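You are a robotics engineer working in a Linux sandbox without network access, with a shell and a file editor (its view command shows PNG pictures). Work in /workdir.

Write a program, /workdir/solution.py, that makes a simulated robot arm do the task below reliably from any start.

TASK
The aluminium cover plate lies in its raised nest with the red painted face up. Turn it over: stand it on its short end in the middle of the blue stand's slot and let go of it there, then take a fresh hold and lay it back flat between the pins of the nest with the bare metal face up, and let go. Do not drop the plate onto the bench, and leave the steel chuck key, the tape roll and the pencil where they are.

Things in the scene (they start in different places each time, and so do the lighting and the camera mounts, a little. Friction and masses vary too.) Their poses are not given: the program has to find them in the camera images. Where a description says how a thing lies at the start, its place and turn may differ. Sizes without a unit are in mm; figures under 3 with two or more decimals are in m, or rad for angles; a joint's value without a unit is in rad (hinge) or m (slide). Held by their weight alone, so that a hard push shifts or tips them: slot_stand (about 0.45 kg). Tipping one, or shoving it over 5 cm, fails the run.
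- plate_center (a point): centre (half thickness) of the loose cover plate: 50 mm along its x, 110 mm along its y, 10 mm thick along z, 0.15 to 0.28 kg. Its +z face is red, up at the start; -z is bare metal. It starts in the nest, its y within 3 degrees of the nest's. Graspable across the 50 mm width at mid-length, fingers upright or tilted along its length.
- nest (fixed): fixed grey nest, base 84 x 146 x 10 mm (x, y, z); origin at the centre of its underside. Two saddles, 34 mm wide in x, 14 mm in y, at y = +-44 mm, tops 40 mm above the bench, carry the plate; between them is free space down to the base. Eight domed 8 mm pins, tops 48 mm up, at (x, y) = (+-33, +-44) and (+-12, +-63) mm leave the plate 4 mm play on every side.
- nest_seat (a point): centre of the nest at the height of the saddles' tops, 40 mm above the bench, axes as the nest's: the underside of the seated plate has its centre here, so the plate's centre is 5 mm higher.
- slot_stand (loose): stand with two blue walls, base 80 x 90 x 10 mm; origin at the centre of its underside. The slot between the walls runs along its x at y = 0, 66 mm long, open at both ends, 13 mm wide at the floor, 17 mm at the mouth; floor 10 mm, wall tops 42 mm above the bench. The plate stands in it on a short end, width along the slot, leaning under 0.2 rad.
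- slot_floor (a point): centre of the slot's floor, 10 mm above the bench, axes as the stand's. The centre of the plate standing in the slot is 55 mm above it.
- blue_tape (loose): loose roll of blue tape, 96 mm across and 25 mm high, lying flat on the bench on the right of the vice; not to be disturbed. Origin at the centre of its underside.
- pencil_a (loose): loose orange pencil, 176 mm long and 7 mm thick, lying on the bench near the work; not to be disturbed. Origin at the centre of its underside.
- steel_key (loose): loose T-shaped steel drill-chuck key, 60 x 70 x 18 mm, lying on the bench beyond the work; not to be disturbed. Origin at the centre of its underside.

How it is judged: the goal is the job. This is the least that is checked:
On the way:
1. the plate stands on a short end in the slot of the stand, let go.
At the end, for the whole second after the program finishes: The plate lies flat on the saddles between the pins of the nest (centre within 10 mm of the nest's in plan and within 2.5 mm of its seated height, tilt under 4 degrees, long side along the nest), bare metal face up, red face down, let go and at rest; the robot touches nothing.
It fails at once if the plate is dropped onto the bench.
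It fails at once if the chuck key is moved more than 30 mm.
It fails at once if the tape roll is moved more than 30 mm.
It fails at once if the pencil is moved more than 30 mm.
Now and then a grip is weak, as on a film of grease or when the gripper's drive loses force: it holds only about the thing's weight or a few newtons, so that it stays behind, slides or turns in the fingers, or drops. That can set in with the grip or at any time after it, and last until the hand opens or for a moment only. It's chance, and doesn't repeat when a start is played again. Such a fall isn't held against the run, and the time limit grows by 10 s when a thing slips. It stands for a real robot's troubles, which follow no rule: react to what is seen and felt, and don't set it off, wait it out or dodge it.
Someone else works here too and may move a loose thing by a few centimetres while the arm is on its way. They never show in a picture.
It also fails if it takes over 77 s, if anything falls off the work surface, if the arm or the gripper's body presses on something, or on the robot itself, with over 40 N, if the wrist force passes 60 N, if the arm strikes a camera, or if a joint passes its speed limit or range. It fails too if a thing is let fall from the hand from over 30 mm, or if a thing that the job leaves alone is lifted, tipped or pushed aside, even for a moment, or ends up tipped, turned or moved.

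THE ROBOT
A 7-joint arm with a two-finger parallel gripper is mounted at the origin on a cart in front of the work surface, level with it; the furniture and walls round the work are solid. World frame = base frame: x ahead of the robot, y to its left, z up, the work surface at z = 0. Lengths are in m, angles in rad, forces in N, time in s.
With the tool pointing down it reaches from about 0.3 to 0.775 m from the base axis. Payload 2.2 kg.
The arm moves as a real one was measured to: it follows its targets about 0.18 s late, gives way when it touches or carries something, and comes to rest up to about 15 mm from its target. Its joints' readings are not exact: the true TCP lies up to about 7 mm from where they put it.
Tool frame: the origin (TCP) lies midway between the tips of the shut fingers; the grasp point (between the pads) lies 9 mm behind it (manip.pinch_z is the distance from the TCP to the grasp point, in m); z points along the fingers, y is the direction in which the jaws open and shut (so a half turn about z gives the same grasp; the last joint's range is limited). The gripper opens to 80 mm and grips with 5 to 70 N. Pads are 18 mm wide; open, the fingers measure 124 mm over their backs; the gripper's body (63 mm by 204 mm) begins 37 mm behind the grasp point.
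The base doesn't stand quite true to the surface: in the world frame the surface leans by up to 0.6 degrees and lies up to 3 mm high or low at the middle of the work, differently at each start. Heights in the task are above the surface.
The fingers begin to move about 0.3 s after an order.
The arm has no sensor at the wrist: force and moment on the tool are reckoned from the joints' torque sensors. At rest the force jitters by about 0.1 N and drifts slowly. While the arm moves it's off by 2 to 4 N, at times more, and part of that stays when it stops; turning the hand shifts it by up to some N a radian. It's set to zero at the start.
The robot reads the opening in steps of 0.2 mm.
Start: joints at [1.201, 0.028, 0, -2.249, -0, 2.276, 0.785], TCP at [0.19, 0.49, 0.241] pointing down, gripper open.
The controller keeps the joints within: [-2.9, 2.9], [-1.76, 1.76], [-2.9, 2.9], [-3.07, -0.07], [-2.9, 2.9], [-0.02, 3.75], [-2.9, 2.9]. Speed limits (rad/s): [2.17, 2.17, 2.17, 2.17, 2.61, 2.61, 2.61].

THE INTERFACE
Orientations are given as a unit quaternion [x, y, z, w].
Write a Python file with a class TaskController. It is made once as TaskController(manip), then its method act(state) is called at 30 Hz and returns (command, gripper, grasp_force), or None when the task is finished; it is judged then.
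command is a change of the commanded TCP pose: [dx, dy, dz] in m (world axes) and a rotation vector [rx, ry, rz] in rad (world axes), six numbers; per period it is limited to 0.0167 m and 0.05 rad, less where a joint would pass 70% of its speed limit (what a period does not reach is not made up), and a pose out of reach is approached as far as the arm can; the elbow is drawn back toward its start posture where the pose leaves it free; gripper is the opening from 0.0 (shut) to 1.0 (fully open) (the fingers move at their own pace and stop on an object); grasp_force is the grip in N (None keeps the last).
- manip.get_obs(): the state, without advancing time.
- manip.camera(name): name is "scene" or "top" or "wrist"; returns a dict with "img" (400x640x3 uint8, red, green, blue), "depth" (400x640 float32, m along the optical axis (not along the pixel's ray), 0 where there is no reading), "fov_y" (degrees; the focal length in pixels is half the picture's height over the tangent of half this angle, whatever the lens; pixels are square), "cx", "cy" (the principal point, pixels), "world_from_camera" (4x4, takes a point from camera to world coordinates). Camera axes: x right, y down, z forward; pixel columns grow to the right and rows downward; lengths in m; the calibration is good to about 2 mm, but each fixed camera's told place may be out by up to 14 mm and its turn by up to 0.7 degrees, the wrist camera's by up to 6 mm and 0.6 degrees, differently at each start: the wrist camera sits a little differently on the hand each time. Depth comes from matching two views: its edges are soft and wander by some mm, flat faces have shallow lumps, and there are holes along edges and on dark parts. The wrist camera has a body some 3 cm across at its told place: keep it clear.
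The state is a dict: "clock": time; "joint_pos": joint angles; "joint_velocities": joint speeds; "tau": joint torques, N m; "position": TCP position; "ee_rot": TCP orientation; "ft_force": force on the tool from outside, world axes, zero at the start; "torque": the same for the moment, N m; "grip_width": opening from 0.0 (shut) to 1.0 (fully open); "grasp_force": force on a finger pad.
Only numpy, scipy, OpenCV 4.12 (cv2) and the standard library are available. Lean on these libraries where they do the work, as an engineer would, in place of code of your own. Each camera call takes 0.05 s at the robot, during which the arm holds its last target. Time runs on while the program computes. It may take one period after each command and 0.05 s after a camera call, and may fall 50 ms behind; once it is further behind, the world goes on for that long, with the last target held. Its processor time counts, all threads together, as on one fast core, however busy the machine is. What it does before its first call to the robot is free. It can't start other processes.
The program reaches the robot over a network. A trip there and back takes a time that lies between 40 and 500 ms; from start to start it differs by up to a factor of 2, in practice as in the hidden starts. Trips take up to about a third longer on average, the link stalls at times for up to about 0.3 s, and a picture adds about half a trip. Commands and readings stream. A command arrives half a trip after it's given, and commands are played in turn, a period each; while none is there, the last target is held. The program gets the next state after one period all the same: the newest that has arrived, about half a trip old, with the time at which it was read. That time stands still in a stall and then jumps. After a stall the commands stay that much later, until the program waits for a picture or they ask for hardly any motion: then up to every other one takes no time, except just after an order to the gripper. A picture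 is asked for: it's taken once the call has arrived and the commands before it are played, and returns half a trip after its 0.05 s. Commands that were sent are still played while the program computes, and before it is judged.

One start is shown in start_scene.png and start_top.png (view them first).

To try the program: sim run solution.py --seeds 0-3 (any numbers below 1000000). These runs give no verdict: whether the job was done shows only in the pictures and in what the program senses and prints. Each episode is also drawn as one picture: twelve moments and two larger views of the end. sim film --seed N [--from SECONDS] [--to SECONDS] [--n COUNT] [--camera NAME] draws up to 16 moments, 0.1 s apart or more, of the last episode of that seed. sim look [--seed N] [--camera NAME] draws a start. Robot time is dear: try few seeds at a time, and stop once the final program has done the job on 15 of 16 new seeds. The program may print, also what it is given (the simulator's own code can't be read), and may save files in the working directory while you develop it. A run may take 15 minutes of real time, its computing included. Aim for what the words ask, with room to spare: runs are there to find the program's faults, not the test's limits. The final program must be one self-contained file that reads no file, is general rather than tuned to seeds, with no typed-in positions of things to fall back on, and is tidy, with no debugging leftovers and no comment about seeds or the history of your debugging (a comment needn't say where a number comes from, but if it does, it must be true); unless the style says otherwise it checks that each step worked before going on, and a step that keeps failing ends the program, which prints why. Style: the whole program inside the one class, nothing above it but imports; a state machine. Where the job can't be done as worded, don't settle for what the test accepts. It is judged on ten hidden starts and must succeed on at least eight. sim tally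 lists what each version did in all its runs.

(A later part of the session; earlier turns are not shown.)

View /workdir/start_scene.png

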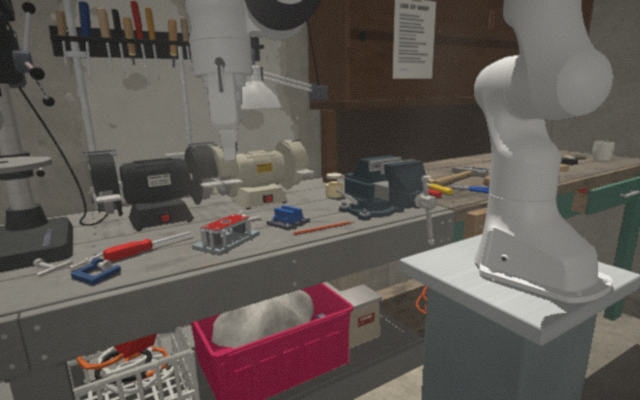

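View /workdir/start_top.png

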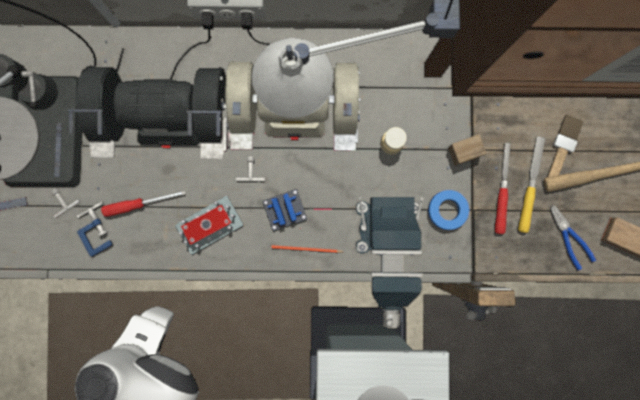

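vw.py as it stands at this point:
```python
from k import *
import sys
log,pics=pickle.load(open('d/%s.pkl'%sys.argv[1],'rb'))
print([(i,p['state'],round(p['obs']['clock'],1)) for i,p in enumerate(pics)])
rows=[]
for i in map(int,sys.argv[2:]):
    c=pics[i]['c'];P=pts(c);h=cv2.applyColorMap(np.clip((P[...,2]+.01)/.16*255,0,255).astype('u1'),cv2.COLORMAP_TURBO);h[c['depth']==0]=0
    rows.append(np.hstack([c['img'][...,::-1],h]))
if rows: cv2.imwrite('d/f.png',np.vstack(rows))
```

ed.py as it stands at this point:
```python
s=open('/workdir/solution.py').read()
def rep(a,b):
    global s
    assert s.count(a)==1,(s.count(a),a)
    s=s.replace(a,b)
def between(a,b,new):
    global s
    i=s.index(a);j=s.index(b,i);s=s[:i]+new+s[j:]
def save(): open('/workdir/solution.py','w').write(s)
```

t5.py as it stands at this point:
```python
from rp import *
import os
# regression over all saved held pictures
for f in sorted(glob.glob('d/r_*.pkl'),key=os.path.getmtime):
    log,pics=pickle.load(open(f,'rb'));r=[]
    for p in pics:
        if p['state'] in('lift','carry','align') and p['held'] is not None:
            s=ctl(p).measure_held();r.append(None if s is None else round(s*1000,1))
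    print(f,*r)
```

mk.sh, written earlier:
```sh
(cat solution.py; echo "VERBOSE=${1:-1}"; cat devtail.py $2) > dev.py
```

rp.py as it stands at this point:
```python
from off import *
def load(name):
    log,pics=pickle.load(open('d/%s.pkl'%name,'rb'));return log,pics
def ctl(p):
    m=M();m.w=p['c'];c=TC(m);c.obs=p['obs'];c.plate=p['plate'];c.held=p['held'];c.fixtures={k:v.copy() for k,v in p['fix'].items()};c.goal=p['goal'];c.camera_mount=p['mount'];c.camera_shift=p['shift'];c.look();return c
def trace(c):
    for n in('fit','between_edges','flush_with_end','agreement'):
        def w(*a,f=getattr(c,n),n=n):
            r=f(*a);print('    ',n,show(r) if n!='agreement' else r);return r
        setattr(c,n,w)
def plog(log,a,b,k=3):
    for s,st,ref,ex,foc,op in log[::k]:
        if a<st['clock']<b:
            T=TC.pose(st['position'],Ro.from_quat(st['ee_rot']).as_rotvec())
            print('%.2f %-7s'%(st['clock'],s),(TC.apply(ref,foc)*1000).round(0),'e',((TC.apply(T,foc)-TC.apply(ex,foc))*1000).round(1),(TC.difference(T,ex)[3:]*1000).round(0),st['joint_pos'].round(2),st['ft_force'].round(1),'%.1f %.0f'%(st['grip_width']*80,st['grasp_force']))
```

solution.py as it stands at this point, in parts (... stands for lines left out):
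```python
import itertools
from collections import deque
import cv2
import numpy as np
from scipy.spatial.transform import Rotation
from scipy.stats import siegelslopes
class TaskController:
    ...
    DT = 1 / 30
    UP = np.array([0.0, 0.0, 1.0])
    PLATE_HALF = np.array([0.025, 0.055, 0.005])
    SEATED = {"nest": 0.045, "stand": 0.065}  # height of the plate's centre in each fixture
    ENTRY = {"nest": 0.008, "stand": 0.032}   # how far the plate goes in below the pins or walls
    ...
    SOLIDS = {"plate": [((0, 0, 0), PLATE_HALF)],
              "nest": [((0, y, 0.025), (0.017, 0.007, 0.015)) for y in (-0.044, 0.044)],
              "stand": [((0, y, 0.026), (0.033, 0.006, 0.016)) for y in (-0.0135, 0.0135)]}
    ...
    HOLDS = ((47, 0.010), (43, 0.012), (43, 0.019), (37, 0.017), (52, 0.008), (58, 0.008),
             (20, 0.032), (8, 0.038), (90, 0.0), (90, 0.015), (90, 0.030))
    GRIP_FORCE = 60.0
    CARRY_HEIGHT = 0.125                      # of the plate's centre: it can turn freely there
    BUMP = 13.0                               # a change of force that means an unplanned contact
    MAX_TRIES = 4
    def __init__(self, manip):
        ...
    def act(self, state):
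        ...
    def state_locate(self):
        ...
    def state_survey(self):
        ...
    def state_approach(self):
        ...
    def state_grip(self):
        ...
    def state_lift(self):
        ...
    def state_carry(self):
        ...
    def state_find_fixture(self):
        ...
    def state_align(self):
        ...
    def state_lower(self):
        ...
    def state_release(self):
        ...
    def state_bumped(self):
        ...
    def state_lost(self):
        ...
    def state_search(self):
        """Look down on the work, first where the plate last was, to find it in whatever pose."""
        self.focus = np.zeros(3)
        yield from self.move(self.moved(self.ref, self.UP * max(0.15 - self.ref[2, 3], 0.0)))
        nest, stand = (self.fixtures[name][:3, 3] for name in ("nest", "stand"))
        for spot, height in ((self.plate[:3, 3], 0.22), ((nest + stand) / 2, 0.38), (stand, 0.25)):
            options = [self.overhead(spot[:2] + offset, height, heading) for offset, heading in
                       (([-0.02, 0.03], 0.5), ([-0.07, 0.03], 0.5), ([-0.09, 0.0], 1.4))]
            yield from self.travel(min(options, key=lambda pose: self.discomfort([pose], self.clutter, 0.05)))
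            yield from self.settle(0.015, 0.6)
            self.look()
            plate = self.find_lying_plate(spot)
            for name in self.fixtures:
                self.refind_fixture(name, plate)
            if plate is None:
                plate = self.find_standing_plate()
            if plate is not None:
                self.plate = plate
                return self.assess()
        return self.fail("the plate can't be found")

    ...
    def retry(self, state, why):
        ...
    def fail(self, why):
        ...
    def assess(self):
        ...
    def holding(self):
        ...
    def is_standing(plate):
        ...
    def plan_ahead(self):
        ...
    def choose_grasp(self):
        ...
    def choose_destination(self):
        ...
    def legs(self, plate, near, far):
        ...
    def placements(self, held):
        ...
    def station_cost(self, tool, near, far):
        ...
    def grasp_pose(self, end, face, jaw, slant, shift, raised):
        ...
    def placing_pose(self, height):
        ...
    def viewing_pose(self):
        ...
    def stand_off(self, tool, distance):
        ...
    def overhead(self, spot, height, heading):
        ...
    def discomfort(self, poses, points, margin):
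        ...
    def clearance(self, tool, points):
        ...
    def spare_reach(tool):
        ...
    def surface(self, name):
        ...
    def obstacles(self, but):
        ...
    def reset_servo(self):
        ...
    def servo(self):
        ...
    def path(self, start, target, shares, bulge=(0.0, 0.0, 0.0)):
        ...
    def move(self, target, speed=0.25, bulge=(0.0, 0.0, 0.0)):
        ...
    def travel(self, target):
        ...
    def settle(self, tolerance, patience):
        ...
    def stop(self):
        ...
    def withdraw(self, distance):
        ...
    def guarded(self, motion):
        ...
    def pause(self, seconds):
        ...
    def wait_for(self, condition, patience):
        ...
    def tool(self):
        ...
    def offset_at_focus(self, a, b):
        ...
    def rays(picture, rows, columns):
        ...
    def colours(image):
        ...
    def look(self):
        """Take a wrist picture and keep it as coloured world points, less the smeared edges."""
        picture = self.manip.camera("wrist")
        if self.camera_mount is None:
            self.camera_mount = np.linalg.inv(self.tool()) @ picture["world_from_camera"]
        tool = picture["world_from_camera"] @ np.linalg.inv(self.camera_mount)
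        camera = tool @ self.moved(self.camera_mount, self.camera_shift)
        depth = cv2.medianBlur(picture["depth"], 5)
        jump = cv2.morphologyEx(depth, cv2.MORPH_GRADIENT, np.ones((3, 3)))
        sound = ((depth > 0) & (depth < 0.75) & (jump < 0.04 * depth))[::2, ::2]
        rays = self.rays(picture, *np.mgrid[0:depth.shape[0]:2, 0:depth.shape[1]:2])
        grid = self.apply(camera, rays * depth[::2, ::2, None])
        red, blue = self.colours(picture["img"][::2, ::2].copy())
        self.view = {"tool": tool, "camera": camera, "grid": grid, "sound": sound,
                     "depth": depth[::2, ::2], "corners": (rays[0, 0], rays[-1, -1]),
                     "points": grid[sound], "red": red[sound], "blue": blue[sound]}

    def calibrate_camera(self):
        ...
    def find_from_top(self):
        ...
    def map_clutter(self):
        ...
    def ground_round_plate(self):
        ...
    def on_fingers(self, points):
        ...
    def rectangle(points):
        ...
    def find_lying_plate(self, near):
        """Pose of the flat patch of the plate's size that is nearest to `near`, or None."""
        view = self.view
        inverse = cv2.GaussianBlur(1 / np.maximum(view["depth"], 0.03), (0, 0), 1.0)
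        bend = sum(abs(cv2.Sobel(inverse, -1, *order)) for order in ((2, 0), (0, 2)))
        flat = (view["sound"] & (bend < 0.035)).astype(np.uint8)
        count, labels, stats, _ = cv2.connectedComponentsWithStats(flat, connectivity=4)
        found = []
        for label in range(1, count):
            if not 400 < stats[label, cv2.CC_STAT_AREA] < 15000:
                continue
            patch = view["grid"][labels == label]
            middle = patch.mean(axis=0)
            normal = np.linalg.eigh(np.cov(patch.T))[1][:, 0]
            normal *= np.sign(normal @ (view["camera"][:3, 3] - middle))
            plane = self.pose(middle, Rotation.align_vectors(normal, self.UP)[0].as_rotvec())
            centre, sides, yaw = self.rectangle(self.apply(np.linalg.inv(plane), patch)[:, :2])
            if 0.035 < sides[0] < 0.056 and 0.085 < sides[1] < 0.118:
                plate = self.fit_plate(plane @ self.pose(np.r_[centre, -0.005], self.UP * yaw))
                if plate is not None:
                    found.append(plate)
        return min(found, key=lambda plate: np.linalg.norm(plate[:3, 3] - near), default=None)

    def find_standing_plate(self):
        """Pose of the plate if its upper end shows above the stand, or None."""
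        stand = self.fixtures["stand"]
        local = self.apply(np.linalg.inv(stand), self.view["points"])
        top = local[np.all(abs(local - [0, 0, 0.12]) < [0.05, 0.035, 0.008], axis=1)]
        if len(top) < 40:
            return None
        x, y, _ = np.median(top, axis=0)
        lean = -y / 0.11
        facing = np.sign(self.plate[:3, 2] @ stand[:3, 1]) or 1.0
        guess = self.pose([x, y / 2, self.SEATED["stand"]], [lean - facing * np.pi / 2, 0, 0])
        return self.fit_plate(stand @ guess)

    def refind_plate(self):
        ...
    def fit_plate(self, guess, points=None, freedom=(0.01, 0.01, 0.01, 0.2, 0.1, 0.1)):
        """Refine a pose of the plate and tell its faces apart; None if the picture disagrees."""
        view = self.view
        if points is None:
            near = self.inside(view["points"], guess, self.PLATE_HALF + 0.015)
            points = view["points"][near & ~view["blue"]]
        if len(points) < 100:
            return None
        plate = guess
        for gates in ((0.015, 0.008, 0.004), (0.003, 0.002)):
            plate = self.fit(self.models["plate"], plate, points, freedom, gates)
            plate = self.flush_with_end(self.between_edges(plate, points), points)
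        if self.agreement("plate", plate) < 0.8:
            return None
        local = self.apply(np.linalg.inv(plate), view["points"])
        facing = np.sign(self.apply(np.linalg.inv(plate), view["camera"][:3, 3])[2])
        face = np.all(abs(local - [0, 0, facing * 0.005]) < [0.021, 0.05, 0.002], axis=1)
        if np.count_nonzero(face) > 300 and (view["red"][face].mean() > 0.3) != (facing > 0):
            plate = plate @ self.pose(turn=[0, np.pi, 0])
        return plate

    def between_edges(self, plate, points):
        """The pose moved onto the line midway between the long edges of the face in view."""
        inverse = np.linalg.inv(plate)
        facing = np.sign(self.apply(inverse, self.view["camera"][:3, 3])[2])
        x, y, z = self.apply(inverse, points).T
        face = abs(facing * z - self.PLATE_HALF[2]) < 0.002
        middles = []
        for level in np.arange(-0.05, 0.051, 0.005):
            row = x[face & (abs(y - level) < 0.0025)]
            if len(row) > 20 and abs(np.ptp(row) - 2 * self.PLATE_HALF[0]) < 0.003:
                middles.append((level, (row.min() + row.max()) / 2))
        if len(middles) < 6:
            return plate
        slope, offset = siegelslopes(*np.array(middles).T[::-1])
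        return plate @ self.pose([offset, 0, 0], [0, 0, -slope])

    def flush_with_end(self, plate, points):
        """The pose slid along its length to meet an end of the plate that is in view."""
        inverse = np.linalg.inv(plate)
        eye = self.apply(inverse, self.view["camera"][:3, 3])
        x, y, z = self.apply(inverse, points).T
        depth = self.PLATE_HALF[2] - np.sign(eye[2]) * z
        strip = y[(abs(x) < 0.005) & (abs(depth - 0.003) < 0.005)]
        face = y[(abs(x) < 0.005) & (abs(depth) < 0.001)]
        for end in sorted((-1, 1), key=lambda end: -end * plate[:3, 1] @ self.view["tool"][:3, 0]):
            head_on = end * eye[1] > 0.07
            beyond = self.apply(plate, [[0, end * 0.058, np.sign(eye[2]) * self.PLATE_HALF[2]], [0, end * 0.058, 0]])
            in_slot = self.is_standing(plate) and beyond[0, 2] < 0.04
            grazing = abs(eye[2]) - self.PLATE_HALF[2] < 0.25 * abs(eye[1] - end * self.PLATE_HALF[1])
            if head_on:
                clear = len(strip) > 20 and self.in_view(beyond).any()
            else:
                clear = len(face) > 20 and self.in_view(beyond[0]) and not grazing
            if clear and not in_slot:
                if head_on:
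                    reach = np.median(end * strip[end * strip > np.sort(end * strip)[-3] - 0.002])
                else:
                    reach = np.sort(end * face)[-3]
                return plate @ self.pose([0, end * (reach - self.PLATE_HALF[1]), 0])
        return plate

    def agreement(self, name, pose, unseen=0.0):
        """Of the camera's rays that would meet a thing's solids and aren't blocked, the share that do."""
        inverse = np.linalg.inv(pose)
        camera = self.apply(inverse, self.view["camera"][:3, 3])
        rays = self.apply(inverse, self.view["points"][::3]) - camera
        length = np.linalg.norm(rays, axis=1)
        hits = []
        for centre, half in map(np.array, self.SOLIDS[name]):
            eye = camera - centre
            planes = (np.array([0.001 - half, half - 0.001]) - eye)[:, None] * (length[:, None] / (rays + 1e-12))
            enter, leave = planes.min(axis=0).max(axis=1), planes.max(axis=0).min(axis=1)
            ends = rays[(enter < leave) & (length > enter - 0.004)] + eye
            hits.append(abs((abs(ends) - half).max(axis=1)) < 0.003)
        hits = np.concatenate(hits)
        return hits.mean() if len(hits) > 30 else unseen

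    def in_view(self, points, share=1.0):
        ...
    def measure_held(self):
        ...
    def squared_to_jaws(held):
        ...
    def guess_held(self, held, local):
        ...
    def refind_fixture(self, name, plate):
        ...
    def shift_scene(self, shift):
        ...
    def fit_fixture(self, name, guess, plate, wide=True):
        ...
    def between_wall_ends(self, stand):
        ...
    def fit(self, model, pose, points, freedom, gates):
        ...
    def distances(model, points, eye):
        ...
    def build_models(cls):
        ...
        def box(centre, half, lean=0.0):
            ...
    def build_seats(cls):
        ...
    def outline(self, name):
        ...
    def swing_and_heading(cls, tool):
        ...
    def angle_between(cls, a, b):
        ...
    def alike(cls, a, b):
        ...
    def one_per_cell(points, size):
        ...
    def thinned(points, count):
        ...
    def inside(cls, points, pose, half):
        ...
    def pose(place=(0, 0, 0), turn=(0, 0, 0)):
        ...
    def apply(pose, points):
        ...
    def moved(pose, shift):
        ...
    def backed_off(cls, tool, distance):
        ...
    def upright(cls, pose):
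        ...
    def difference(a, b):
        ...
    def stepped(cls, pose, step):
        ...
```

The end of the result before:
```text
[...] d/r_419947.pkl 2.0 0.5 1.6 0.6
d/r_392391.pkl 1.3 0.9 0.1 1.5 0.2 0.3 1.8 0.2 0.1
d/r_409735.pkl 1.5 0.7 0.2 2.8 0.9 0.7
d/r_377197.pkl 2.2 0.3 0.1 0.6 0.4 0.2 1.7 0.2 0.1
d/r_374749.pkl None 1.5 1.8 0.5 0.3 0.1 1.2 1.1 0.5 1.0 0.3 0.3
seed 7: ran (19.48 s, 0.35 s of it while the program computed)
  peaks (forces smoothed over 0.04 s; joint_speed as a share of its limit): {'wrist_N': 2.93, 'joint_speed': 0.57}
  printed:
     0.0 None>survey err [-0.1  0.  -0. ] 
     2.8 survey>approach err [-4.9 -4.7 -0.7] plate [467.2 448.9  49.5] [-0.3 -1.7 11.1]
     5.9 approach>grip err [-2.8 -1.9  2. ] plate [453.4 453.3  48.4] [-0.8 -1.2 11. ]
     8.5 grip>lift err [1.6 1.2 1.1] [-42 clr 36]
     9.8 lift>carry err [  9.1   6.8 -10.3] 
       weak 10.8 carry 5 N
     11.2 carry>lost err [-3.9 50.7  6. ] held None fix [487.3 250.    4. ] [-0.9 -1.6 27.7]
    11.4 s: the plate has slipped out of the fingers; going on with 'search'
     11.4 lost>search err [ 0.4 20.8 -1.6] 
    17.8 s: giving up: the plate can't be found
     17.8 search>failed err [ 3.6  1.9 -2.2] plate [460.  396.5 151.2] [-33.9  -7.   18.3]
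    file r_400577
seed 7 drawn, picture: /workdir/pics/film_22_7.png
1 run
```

```bash
cd /workdir; python3 vw.py r_400577 5 6 7
```

View /workdir/d/f.png

```text
[(0, 'locate', 0.0), (1, 'locate', 0.0), (2, 'survey', 2.8), (3, 'approach', 5.9), (4, 'lift', 9.8), (5, 'search', 14.1), (6, 'search', 16.0), (7, 'search', 17.8)]
```

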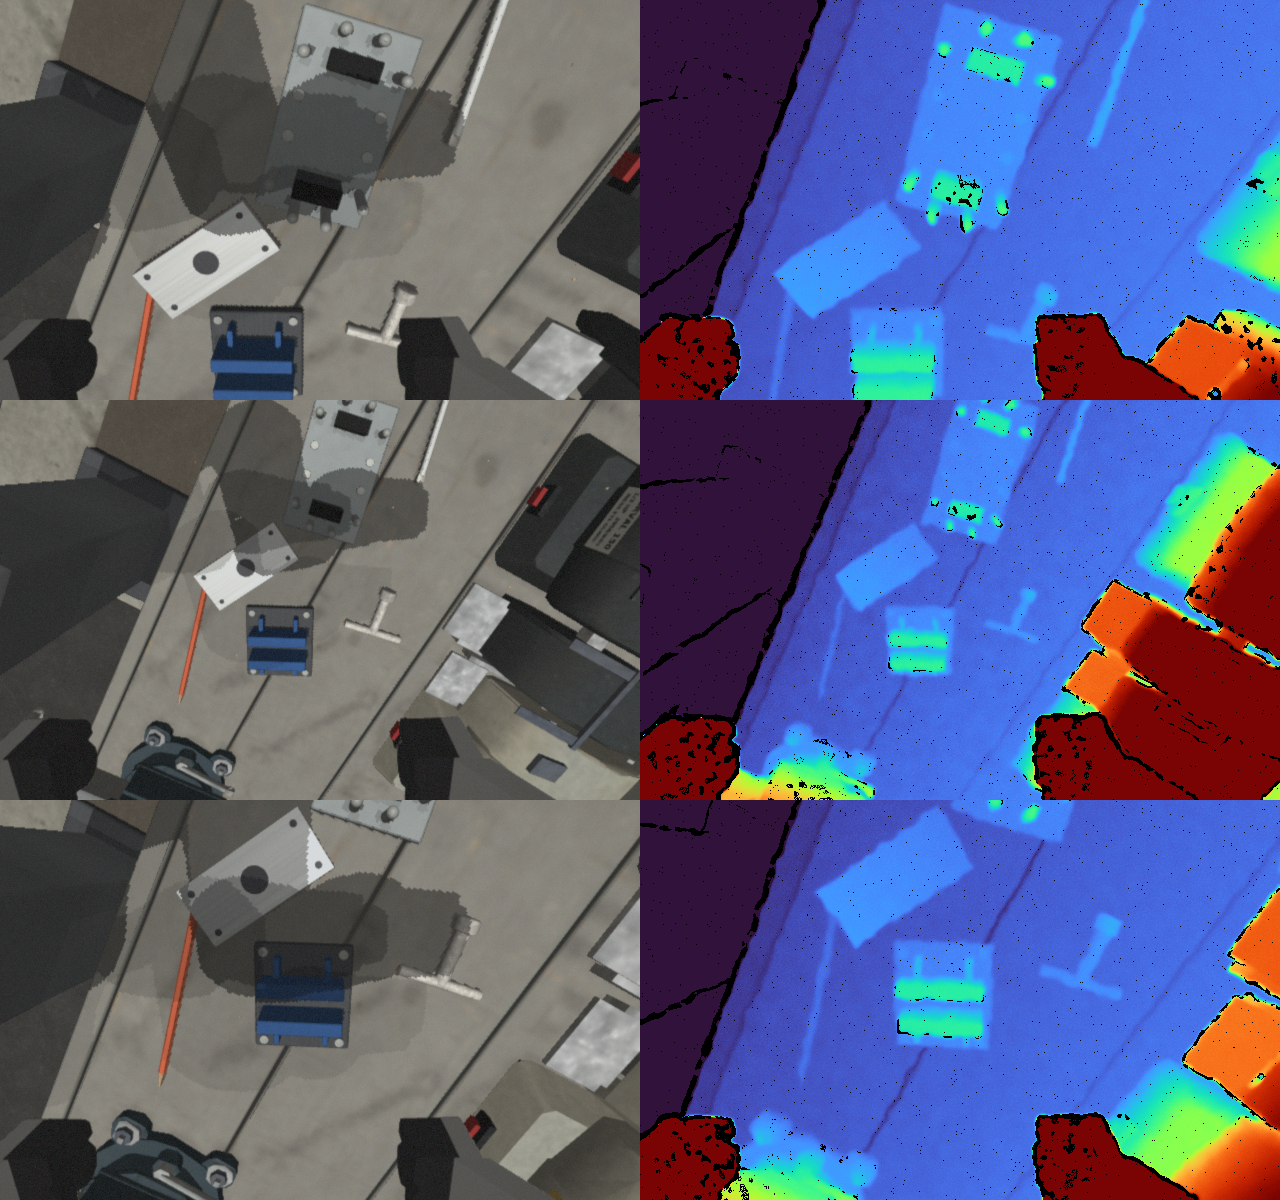

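```bash
cd /workdir; cat > t6.py <<'E'
from rp import *
log,pics=load('r_400577');ims=[]
for i in (5,6,7,2):
    c=ctl(pics[i]);v=c.view
    inverse = cv2.GaussianBlur(1 / np.maximum(v["depth"], 0.03), (0, 0), 1.0)
    bend = sum(abs(cv2.Sobel(inverse, -1, *order)) for order in ((2, 0), (0, 2)))
    flat=(v['sound']&(bend<.035)).astype('u1');n,l,st,_=cv2.connectedComponentsWithStats(flat,connectivity=4)
    col=np.random.randint(60,255,(n,3)).astype('u1');col[0]=0;ims.append(cv2.resize(col[l],None,fx=2,fy=2,interpolation=0))
    trace(c);print(i,show(c.find_lying_plate(np.zeros(3))))
cv2.imwrite('d/f.png',np.vstack([np.hstack(ims[:2]),np.hstack(ims[2:])]))
E
python3 t6.py
```

View /workdir/d/f.png

```text
5 None
     fit [668.7 398.5 177.6] rot [-54.9  -2.8  90. ]
     between_edges [668.7 401.4 177.8] rot [-54.9  -1.9  90.6]
     flush_with_end [687.6 400.7 204.7] rot [-54.9  -1.9  90.6]
     fit [685.8 399.8 203.2] rot [-55.3  -1.8  89.7]
     between_edges [685.8 399.8 203.2] rot [-55.3  -1.8  89.7]
     flush_with_end [687.9 399.7 206.2] rot [-55.3  -1.8  89.7]
     agreement 0.5769712140175219
6 None
7 None
     fit [465.7 455.6  49.4] rot [-0.4 -1.6 10.8]
     between_edges [465.7 455.6  49.4] rot [-0.4 -1.6 10.8]
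     flush_with_end [467.  448.9  49.5] rot [-0.4 -1.6 10.8]
     fit [465.9 455.5  49.5] rot [-0.3 -1.7 11.1]
     between_edges [465.9 455.5  49.5] rot [-0.3 -1.7 11.1]
     flush_with_end [467.2 448.9  49.5] rot [-0.3 -1.7 11.1]
     agreement 0.9411764705882353
     fit [658.7 401.4 160.2] rot [-57.8   0.3  88.9]
     between_edges [658.7 401.2 160.2] rot [-57.8  -2.3  87.3]
     flush_with_end [659.6 401.  161.7] rot [-57.8  -2.3  87.3]
     fit [657.6 401.2 161.2] rot [-55.2  -2.9  87.1]
     between_edges [657.6 401.2 161.2] rot [-55.2  -2.9  87.1]
     flush_with_end [691.  397.1 209.5] rot [-55.2  -2.9  87.1]
     agreement 0.8305647840531561
2 [467.2 448.9  49.5] rot [-0.3 -1.7 11.1]
```

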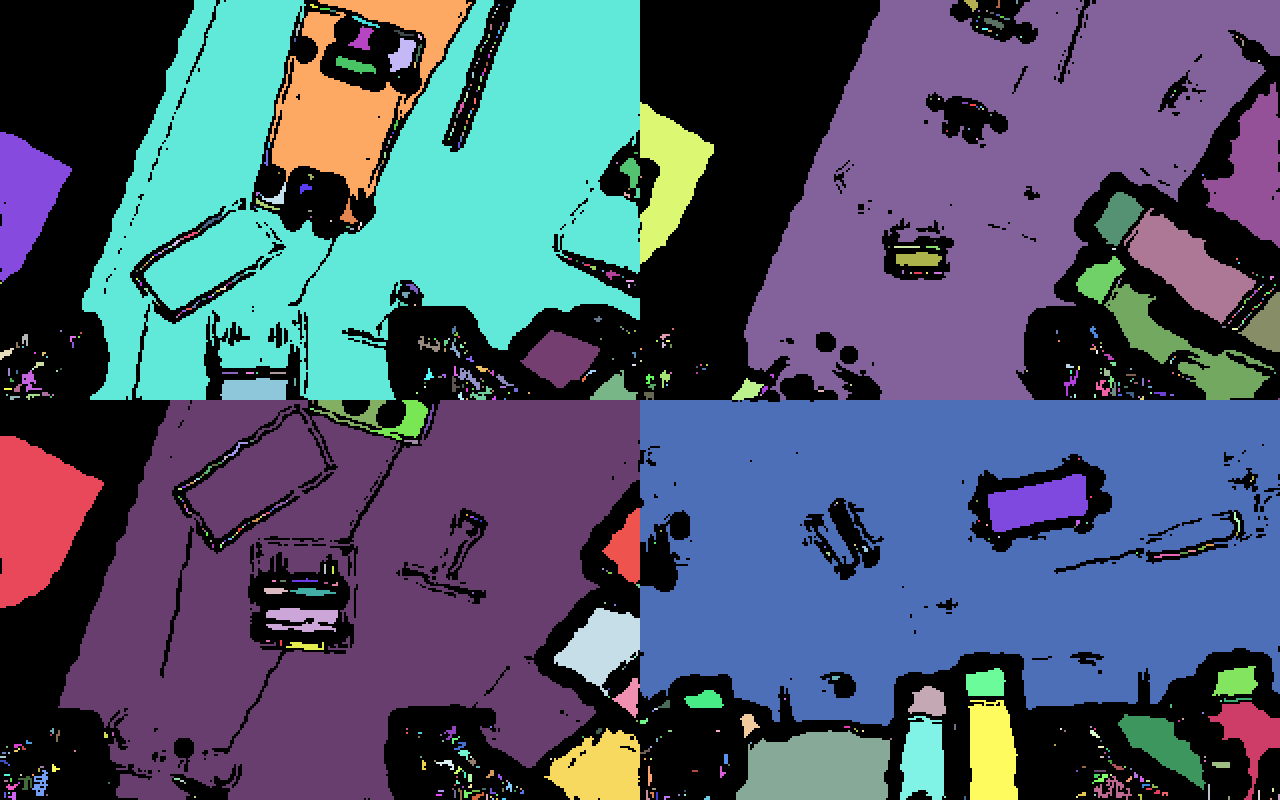

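```bash
cd /workdir; python3 - <<'E'
from ed import *
rep('''        flat = (view["sound"] & (bend < 0.035)).astype(np.uint8)
''','''        flat = view["sound"] & (bend < 0.05) & (abs(self.height_over_bench(view["grid"]) - 0.05) < 0.0445)
        for name, half in (("nest", [0.047, 0.078, 0.015]), ("stand", [0.045, 0.05, 0.015])):
            flat &= ~self.inside(view["grid"], self.fixtures[name], half)
        flat = cv2.morphologyEx(flat.astype(np.uint8), cv2.MORPH_OPEN, cv2.getStructuringElement(cv2.MORPH_ELLIPSE, (11, 11)))
''')
rep('''            middle = patch.mean(axis=0)
''','''            middle = patch.mean(axis=0)
            if np.any(np.linalg.norm(self.clutter - middle, axis=1) < 0.012):
                continue
''')
rep("0.035 < sides[0] < 0.056 and 0.085 < sides[1] < 0.118","0.035 < sides[0] < 0.06 and 0.08 < sides[1] < 0.122")
rep('''    def find_standing_plate''','''    def height_over_bench(self, points):
        """Height of points over the plane of the bench as it shows in the last picture."""
        bench = self.thinned(self.view["points"][abs(self.view["points"][:, 2]) < 0.025], 3000)
        plane = np.array([0.0, 0.0, np.median(bench[:, 2]) if len(bench) else 0.0])
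        for band in (0.008, 0.005, 0.003, 0.002):
            on = bench[abs(bench[:, 2] - bench[:, :2] @ plane[:2] - plane[2]) < band]
            plane = np.linalg.lstsq(np.c_[on[:, :2], np.ones(len(on))], on[:, 2], rcond=None)[0]
        return points[..., 2] - points[..., :2] @ plane[:2] - plane[2]

    def find_standing_plate''')
between('''        plate = guess
        for gates in ((0.015''','''        if self.agreement("plate", plate)''','''        plate, middle = guess, points[self.inside(points, guess, [0.014, 0.04, 0.02])]
        for part, gates in ((middle, (0.02, 0.008, 0.004)), (points, (0.003, 0.002))):
            if len(part) > 100:
                plate = self.fit(self.models["plate"], plate, part, freedom, gates)
            plate = self.flush_with_end(self.between_edges(plate, points), points)
''')
between('''        for end in sorted((-1, 1), key''','''    def agreement(''','''        shifts = []
        for end in (-1, 1):
            beyond = self.apply(plate, [[0, end * 0.058, np.sign(eye[2]) * self.PLATE_HALF[2]], [0, end * 0.058, 0]])
            if self.is_standing(plate) and beyond[0, 2] < 0.04:
                continue
            if end * eye[1] > 0.07 and len(strip) > 20 and self.in_view(beyond).any():
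                reach = np.median(end * strip[end * strip > np.sort(end * strip)[-3] - 0.002])
                return plate @ self.pose([0, end * (reach - self.PLATE_HALF[1]), 0])
            grazing = abs(eye[2]) - self.PLATE_HALF[2] < 0.25 * abs(eye[1] - end * self.PLATE_HALF[1])
            if len(face) > 20 and self.in_view(beyond[0]) and not grazing:
                shifts.append(end * (np.sort(end * face)[-3] - self.PLATE_HALF[1]))
        if len(shifts) == 2 and abs(shifts[0] - shifts[1]) < 0.008:
            shifts = [np.mean(shifts)]
        return plate @ self.pose([0, min(shifts, key=abs, default=0.0), 0])

''')
rep("(abs(depth) < 0.001)]","(abs(depth) < 0.0008 + 0.006 * eye @ eye)]")
rep('''            plate = self.find_lying_plate(spot)
            for name in self.fixtures:
                self.refind_fixture(name, plate)
            if plate is None:
                plate = self.find_standing_plate()
''','''            plate = self.find_lying_plate(spot)
            for name in self.fixtures:
                self.refind_fixture(name, plate)
            if plate is None:
                plate = self.find_lying_plate(spot)
            if plate is None:
                plate = self.find_standing_plate()
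''')
save()
E
sed -i "s/c.camera_shift=p\['shift'\];/&c.clutter=p.get('clutter',c.clutter);/" rp.py
cat > t7.py <<'E'
from rp import *
import os
for f in sorted(glob.glob('d/r_*.pkl'),key=os.path.getmtime):
    log,pics=pickle.load(open(f,'rb'));r=[]
    for i,p in enumerate(pics):
        if p['state'] in('survey','search','approach','release'):
            c=ctl(p)
            if p['state'] in('survey','search'):
                q=c.find_lying_plate(c.fixtures['nest'][:3,3])
                if q is None and c.plate is not None: q=c.find_standing_plate()
            else: q=c.refind_plate()
            nxt=pics[i+1]['plate'] if i+1<len(pics) and p['state']!='approach' else None
            r.append(p['state'][:3]+':'+('None' if q is None else '%.2f'%c.agreement('plate',q)+('' if nxt is None else '/%.1f'%(1000*np.linalg.norm((q-nxt)[:3,3])))))
    print(f,*r)
E
python3 t7.py; python3 t5.py; python3 t6.py | grep -v "^  "
```

```text
d/r_230277.pkl sur:1.00/2.2 app:1.00 rel:1.00/0.0 app:1.00 rel:1.00/1.3 sea:1.00/3.9 sea:None sea:1.00/3.4 sea:0.87
d/r_230265.pkl sur:1.00/0.7 app:1.00 rel:1.00/0.0 app:1.00 rel:1.00/0.1 app:1.00 rel:1.00
d/r_395315.pkl sur:1.00/2.3 app:1.00 rel:1.00/0.1 app:1.00 rel:1.00/0.6 app:0.99 rel:1.00
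d/r_419947.pkl sur:1.00/1.5 app:1.00 rel:1.00/0.0 app:1.00 rel:1.00
d/r_392391.pkl sur:0.98/3.0 app:1.00 rel:1.00/0.0 app:1.00 rel:1.00/0.3 app:1.00 rel:1.00
d/r_409735.pkl sur:1.00/0.0 app:1.00 rel:1.00/0.0 app:1.00 rel:1.00
d/r_377197.pkl sur:0.98/2.1 app:1.00 rel:1.00/0.0 app:1.00 rel:1.00/0.0 app:1.00 rel:1.00
d/r_374749.pkl sur:0.94/11.3 app:1.00 sea:1.00/1.6 app:1.00 sea:1.00/0.0 app:None sea:1.00/0.0 app:1.00 rel:1.00/0.0 app:1.00 rel:1.00
d/r_400577.pkl sur:0.99/6.4 app:1.00 sea:1.00/165.2 sea:1.00/167.4 sea:1.00
d/r_230277.pkl 0.1 0.0 1.0 0.3
d/r_230265.pkl 0.8 0.0 1.7 0.2 1.8 0.0
d/r_395315.pkl 1.1 0.1 1.7 0.1 2.0 0.1
d/r_419947.pkl 2.0 0.5 1.6 0.6
d/r_392391.pkl 1.3 0.8 0.2 1.5 0.2 0.2 1.8 0.2 0.1
d/r_409735.pkl 1.3 0.7 0.1 2.8 0.9 0.7
d/r_377197.pkl 2.2 0.3 0.1 0.7 0.4 0.2 1.7 0.2 0.1
d/r_374749.pkl None 1.4 1.7 0.4 0.2 0.1 1.3 1.1 0.5 1.3 0.3 0.3
d/r_400577.pkl 2.3
5 [420.4 313.7  13.8] rot [-177.1    1.6  149.6]
6 [424.9 309.2  12.8] rot [-176.6    1.7  151.5]
7 [420.3 312.2  11.4] rot [-176.6    1.4  152. ]
2 [466.  455.2  49.5] rot [-0.3 -1.7 11.1]
```

```bash
cd /workdir; cat > t8.py <<'E'
from rp import *
import os
for f in sorted(glob.glob('d/r_*.pkl'),key=os.path.getmtime):
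    log,pics=pickle.load(open(f,'rb'));p=pics[2];c=ctl(p);q=c.find_lying_plate(c.fixtures['nest'][:3,3])
    red=c.colours(p['c']['img'])[0];v,u=np.nonzero(red);cam=np.linalg.inv(q)@c.view['camera'];r=c.rays(p['c'],v,u)@cam[:3,:3].T;P=cam[:3,3]+r*(.005-cam[2,3])/r[:,2:];P=P[(abs(P[:,0])<.04)&(abs(P[:,1])<.075)]
    print(f,[np.round(x*1000,1) for x in c.rectangle(P[:,:2])])
log,pics=load('r_374749')
for i in (9,15):
    c=ctl(pics[i]);trace(c);print(show(c.plate));print(show(c.refind_plate()))
E
python3 t8.py; python3 vw.py r_374749 9 >/dev/null
```

View /workdir/d/f.png

```text
d/r_230277.pkl [array([ 0.1, -1.2]), array([ 49.6, 109.9]), np.float64(-9.6)]
d/r_230265.pkl [array([-0. ,  0.2]), array([ 50. , 110.2]), np.float64(-1.0)]
d/r_395315.pkl [array([ 0. , -0.6]), array([ 50.1, 110.6]), np.float64(-1.9)]
d/r_419947.pkl [array([ 0.1, -0.7]), array([ 49.7, 109.5]), np.float64(6.7)]
d/r_392391.pkl [array([-2.2, -2.2]), array([ 49.8, 110.2]), np.float64(4.4)]
d/r_409735.pkl [array([-1.4,  0.2]), array([ 50.1, 110.2]), np.float64(-13.3)]
d/r_377197.pkl [array([-1.4,  2.7]), array([ 50., 110.]), np.float64(-4.4)]
d/r_374749.pkl [array([-1.9, -6. ]), array([ 49.9, 109.9]), np.float64(-4.9)]
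d/r_400577.pkl [array([-1.9, -1.7]), array([ 50.9, 110.8]), np.float64(-12.5)]
[510.2 391.9  46.7] rot [-1.2 -1.5 20.6]
     fit [510.2 391.9  47.6] rot [-0.8 -1.5 20.6]
     between_edges [510.2 391.9  47.6] rot [-0.8 -1.5 20.6]
     flush_with_end [505.3 404.9  47.4] rot [-0.8 -1.5 20.6]
     fit [505.1 405.3  47.4] rot [-1.5 -1.5 21. ]
     between_edges [505.1 405.3  47.4] rot [-1.5 -1.5 21. ]
     flush_with_end [505.4 404.6  47.5] rot [-1.5 -1.5 21. ]
     agreement 0.7403685092127303
None
[588.8 201.6  68.5] rot [88.7 -2.2 13.7]
     fit [588.4 203.5  68.4] rot [89.1 -2.1 15.7]
     between_edges [587.5 203.2  68.4] rot [89.1 -1.6 15.7]
     flush_with_end [587.5 203.2  67.3] rot [89.1 -1.6 15.7]
     fit [587.5 203.2  67.3] rot [89.  -1.5 15.4]
     between_edges [587.6 203.2  67.3] rot [89.  -1.7 15.4]
     flush_with_end [587.6 203.2  67.3] rot [89.  -1.7 15.4]
     agreement 1.0
[587.6 203.2  67.3] rot [89.  -1.7 15.4]
```

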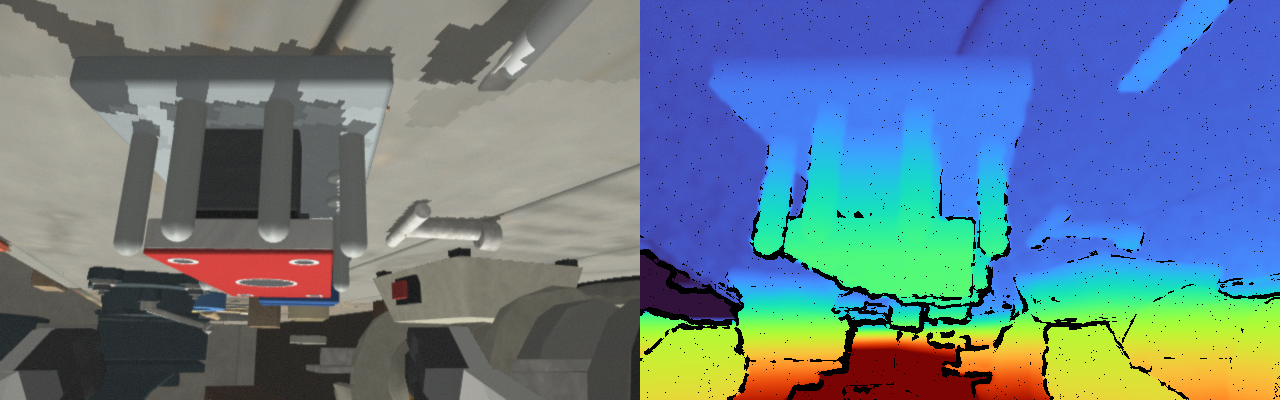

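```bash
cd /workdir; python3 - <<'E'
from ed import *
rep('''                reach = np.median(end * strip[end * strip > np.sort(end * strip)[-3] - 0.002])
''','''                # The rim of the face tells the end from a pin before it, whose top is lower.
                rim = np.sort(end * (face if len(face) > 20 and self.in_view(beyond[0]) else strip))[-3]
                tip = end * strip[abs(end * strip - rim) < 0.002]
                reach = np.median(tip) if len(tip) else rim
''')
rep('''        if len(middles) < 6:
            return plate
''','''        if len(middles) < 6:
            return plate @ self.pose([np.median(middles, axis=0)[1], 0, 0]) if middles else plate
''')
rep('''                if plate is not None:
                    found.append(plate)
''','''                if plate is not None:
                    found.append(self.on_red_outline(plate))
''')
rep('''    def height_over_bench''','''    def on_red_outline(self, plate):
        """The pose moved onto the red face's outline, sharper than any depth edge, if all of it shows."""
        inverse = np.linalg.inv(plate)
        eye = self.apply(inverse, self.view["camera"][:3, 3])
        rays = self.view["red_rays"] @ (inverse @ self.view["camera"])[:3, :3].T
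        paint = (eye + rays * (self.PLATE_HALF[2] - eye[2]) / rays[:, 2:])[:, :2]
        paint = paint[np.all(abs(paint) < self.PLATE_HALF[:2] + 0.015, axis=1)]
        if len(paint) > 100:
            centre, sides, yaw = self.rectangle(paint)
            if np.all(abs(sides - 2 * self.PLATE_HALF[:2]) < 0.004):
                return plate @ self.pose(np.r_[centre, 0.0], self.UP * yaw)
        return plate

    def height_over_bench''')
rep('''"red": red[sound], "blue": blue[sound]}''','''"red": red[sound], "blue": blue[sound], "red_rays": rays[red]}''')
save()
E
python3 t8.py | grep -v "^  "; python3 t7.py; python3 t5.py;  sh mk.sh 1 inj.py; sim run dev.py --seeds 7
```

```text
d/r_230277.pkl [array([0.2, 0.3]), array([ 49.6, 109.9]), np.float64(-0.8)]
d/r_230265.pkl [array([0., 0.]), array([ 50. , 110.2]), np.float64(-0.4)]
d/r_395315.pkl [array([0., 0.]), array([ 50.1, 110.6]), np.float64(0.6)]
d/r_419947.pkl [array([0. , 0.1]), array([ 49.7, 109.5]), np.float64(0.0)]
d/r_392391.pkl [array([ 0.1, -0. ]), array([ 49.8, 110.2]), np.float64(1.3)]
d/r_409735.pkl [array([ 0., -0.]), array([ 50.1, 110.2]), np.float64(2.8)]
d/r_377197.pkl [array([-0. , -0.1]), array([ 50., 110.]), np.float64(1.4)]
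d/r_374749.pkl [array([ 0. , -0.1]), array([ 49.9, 109.9]), np.float64(0.1)]
d/r_400577.pkl [array([-0.1,  0.1]), array([ 50.9, 110.8]), np.float64(-4.9)]
[510.2 391.9  46.7] rot [-1.2 -1.5 20.6]
[506.6 396.1  47.5] rot [-1.1 -1.4 22.5]
[588.8 201.6  68.5] rot [88.7 -2.2 13.7]
[587.6 203.2  67.3] rot [89.  -1.7 15.4]
d/r_230277.pkl sur:1.00/0.7 app:1.00 rel:1.00/0.1 app:1.00 rel:1.00/1.3 sea:1.00/4.1 sea:None sea:1.00/3.3 sea:0.87
d/r_230265.pkl sur:1.00/0.9 app:1.00 rel:1.00/0.0 app:1.00 rel:1.00/0.1 app:1.00 rel:1.00
d/r_395315.pkl sur:1.00/1.7 app:1.00 rel:1.00/0.1 app:1.00 rel:1.00/0.6 app:1.00 rel:1.00
d/r_419947.pkl sur:1.00/0.7 app:1.00 rel:1.00/0.0 app:1.00 rel:1.00
d/r_392391.pkl sur:1.00/2.4 app:1.00 rel:1.00/0.0 app:1.00 rel:1.00/0.3 app:1.00 rel:1.00
d/r_409735.pkl sur:1.00/1.5 app:1.00 rel:1.00/0.0 app:1.00 rel:1.00
d/r_377197.pkl sur:0.99/5.1 app:1.00 rel:1.00/0.0 app:1.00 rel:1.00/0.1 app:1.00 rel:1.00
d/r_374749.pkl sur:0.99/5.6 app:1.00 sea:1.00/2.0 app:1.00 sea:1.00/1.2 app:1.00 sea:1.00/0.0 app:1.00 rel:1.00/0.0 app:1.00 rel:1.00
d/r_400577.pkl sur:1.00/4.9 app:1.00 sea:1.00/165.7 sea:0.99/168.8 sea:1.00
d/r_230277.pkl 0.1 0.0 1.0 0.3
d/r_230265.pkl 0.8 0.1 1.7 0.2 1.8 0.0
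d/r_395315.pkl 1.1 0.1 1.7 0.1 2.0 0.1
d/r_419947.pkl 2.0 0.5 1.6 0.6
d/r_392391.pkl 1.3 0.8 0.2 1.5 0.2 0.2 1.8 0.2 0.1
d/r_409735.pkl 1.3 0.7 0.1 2.8 0.9 0.7
d/r_377197.pkl 2.2 0.3 0.1 0.7 0.4 0.2 1.7 0.2 0.1
d/r_374749.pkl None 1.4 1.7 0.4 0.2 0.1 1.3 1.1 0.5 1.3 0.3 0.3
d/r_400577.pkl 2.3
seed 7: ran (53.07 s, 0.67 s of it while the program computed)
  peaks (forces smoothed over 0.04 s; joint_speed as a share of its limit): {'wrist_N': 12.73, 'joint_speed': 0.7}
  printed:
     0.0 None>survey err [-0.1  0.  -0. ] 
     2.8 survey>approach err [-4.9 -4.7 -0.7] plate [464.5 453.1  49.4] [-0.3 -1.7 10.6]
     5.8 approach>grip err [-2.8 -2.3  1.7] plate [453.4 453.6  48.5] [-0.8 -1.3 11. ]
     8.4 grip>lift err [1.6 1.1 1.1] [-42 clr 39]
     9.7 lift>carry err [  9.    6.6 -10.9] 
       weak 10.7 carry 5 N
     11.1 carry>lost err [-3.6 50.   5.1] held None fix [490.  246.2   4.3] [-0.9 -1.7 27.9]
    11.4 s: the plate has slipped out of the fingers; going on with 'search'
     11.4 lost>search err [ 0.6 13.  -0.3] 
    14.0 s: the plate needs another hold; going on with 'approach'
     14.0 search>approach err [-6.6 -8.5 -3.1] plate [457.1 320.3  23.5] [-167.1    1.6  173.3]
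     17.0 approach>grip err [-1.9  5.5  9.3] plate [451.5 329.6  18.7] [-166.4    1.5  172.5]
     20.6 grip>lift err [-0.2  0.3  0.3] [-29 clr 91]
     22.0 lift>carry err [  9.1   6.7 -13.3] 
     24.8 carry>align err [-5.   5.6 -2.4] held [-4.6 -0.  -4.4] [ 43.1  -0.  -90. ] fix [492.8 250.8   5.2] [-0.4 -1.1 26.9]
     26.9 align>lower err [1.4 1.9 0.5] held [-5.1  0.  -4.9] [ 43.1  -0.  -90. ] fix [491.6 250.4   4.5] [-0.4 -1.1 26.9]
     31.2 lower>release err [ 1.9 -0.1 -0.2] [+47 clr 62] off [ 1.8 -0.1  2.1] entry [-2.3  0.6] max [6.1 1.1]
    33.2 s: the plate stands in the slot
     33.2 release>approach err [ 4.2  0.4 -0.9] rel [ 2.5 -1.8 66.4] [ -90.1    0.2 -179.6]
     35.7 approach>grip err [-5.7 -1.   0.6] plate [493.5 250.   71.5] [ -89.8    0.9 -152.5]
     39.2 grip>lift err [ 1.2  0.5 -0.3] [+47 clr 59]
       weak 39.4 lift 33 N
     40.2 lift>carry err [  5.8   2.1 -11.9] 
     43.7 carry>align err [-0.7 -8.1  3.4] held [ 8.9 -0.  -0.8] [ 44.2  -0.  -90. ] fix [458.7 453.8   4.3] [-0.7 -0.3 16. ]
     45.4 align>lower err [ 1.4 -1.2  2. ] held [ 9.4 -0.  -0.4] [ 44.3  -0.  -90. ] fix [458.3 454.2   4.8] [-0.7 -0.3 16. ]
     49.0 lower>release err [-3.4  0.8 -1.4] [-44 clr 37] off [-3.4  0.8 -0. ] entry [-0.5 -0.2] max [3.3 2. ]
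    51.4 s: the plate lies in the nest, bare face up
     51.4 release>done err [ 2.7  4.2 -4.5] rel [ 0.1 -2.  45.1] [-180.     0.1 -175.6]
    file r_400577
seed 7 drawn, picture: /workdir/pics/film_23_7.png
1 run
```

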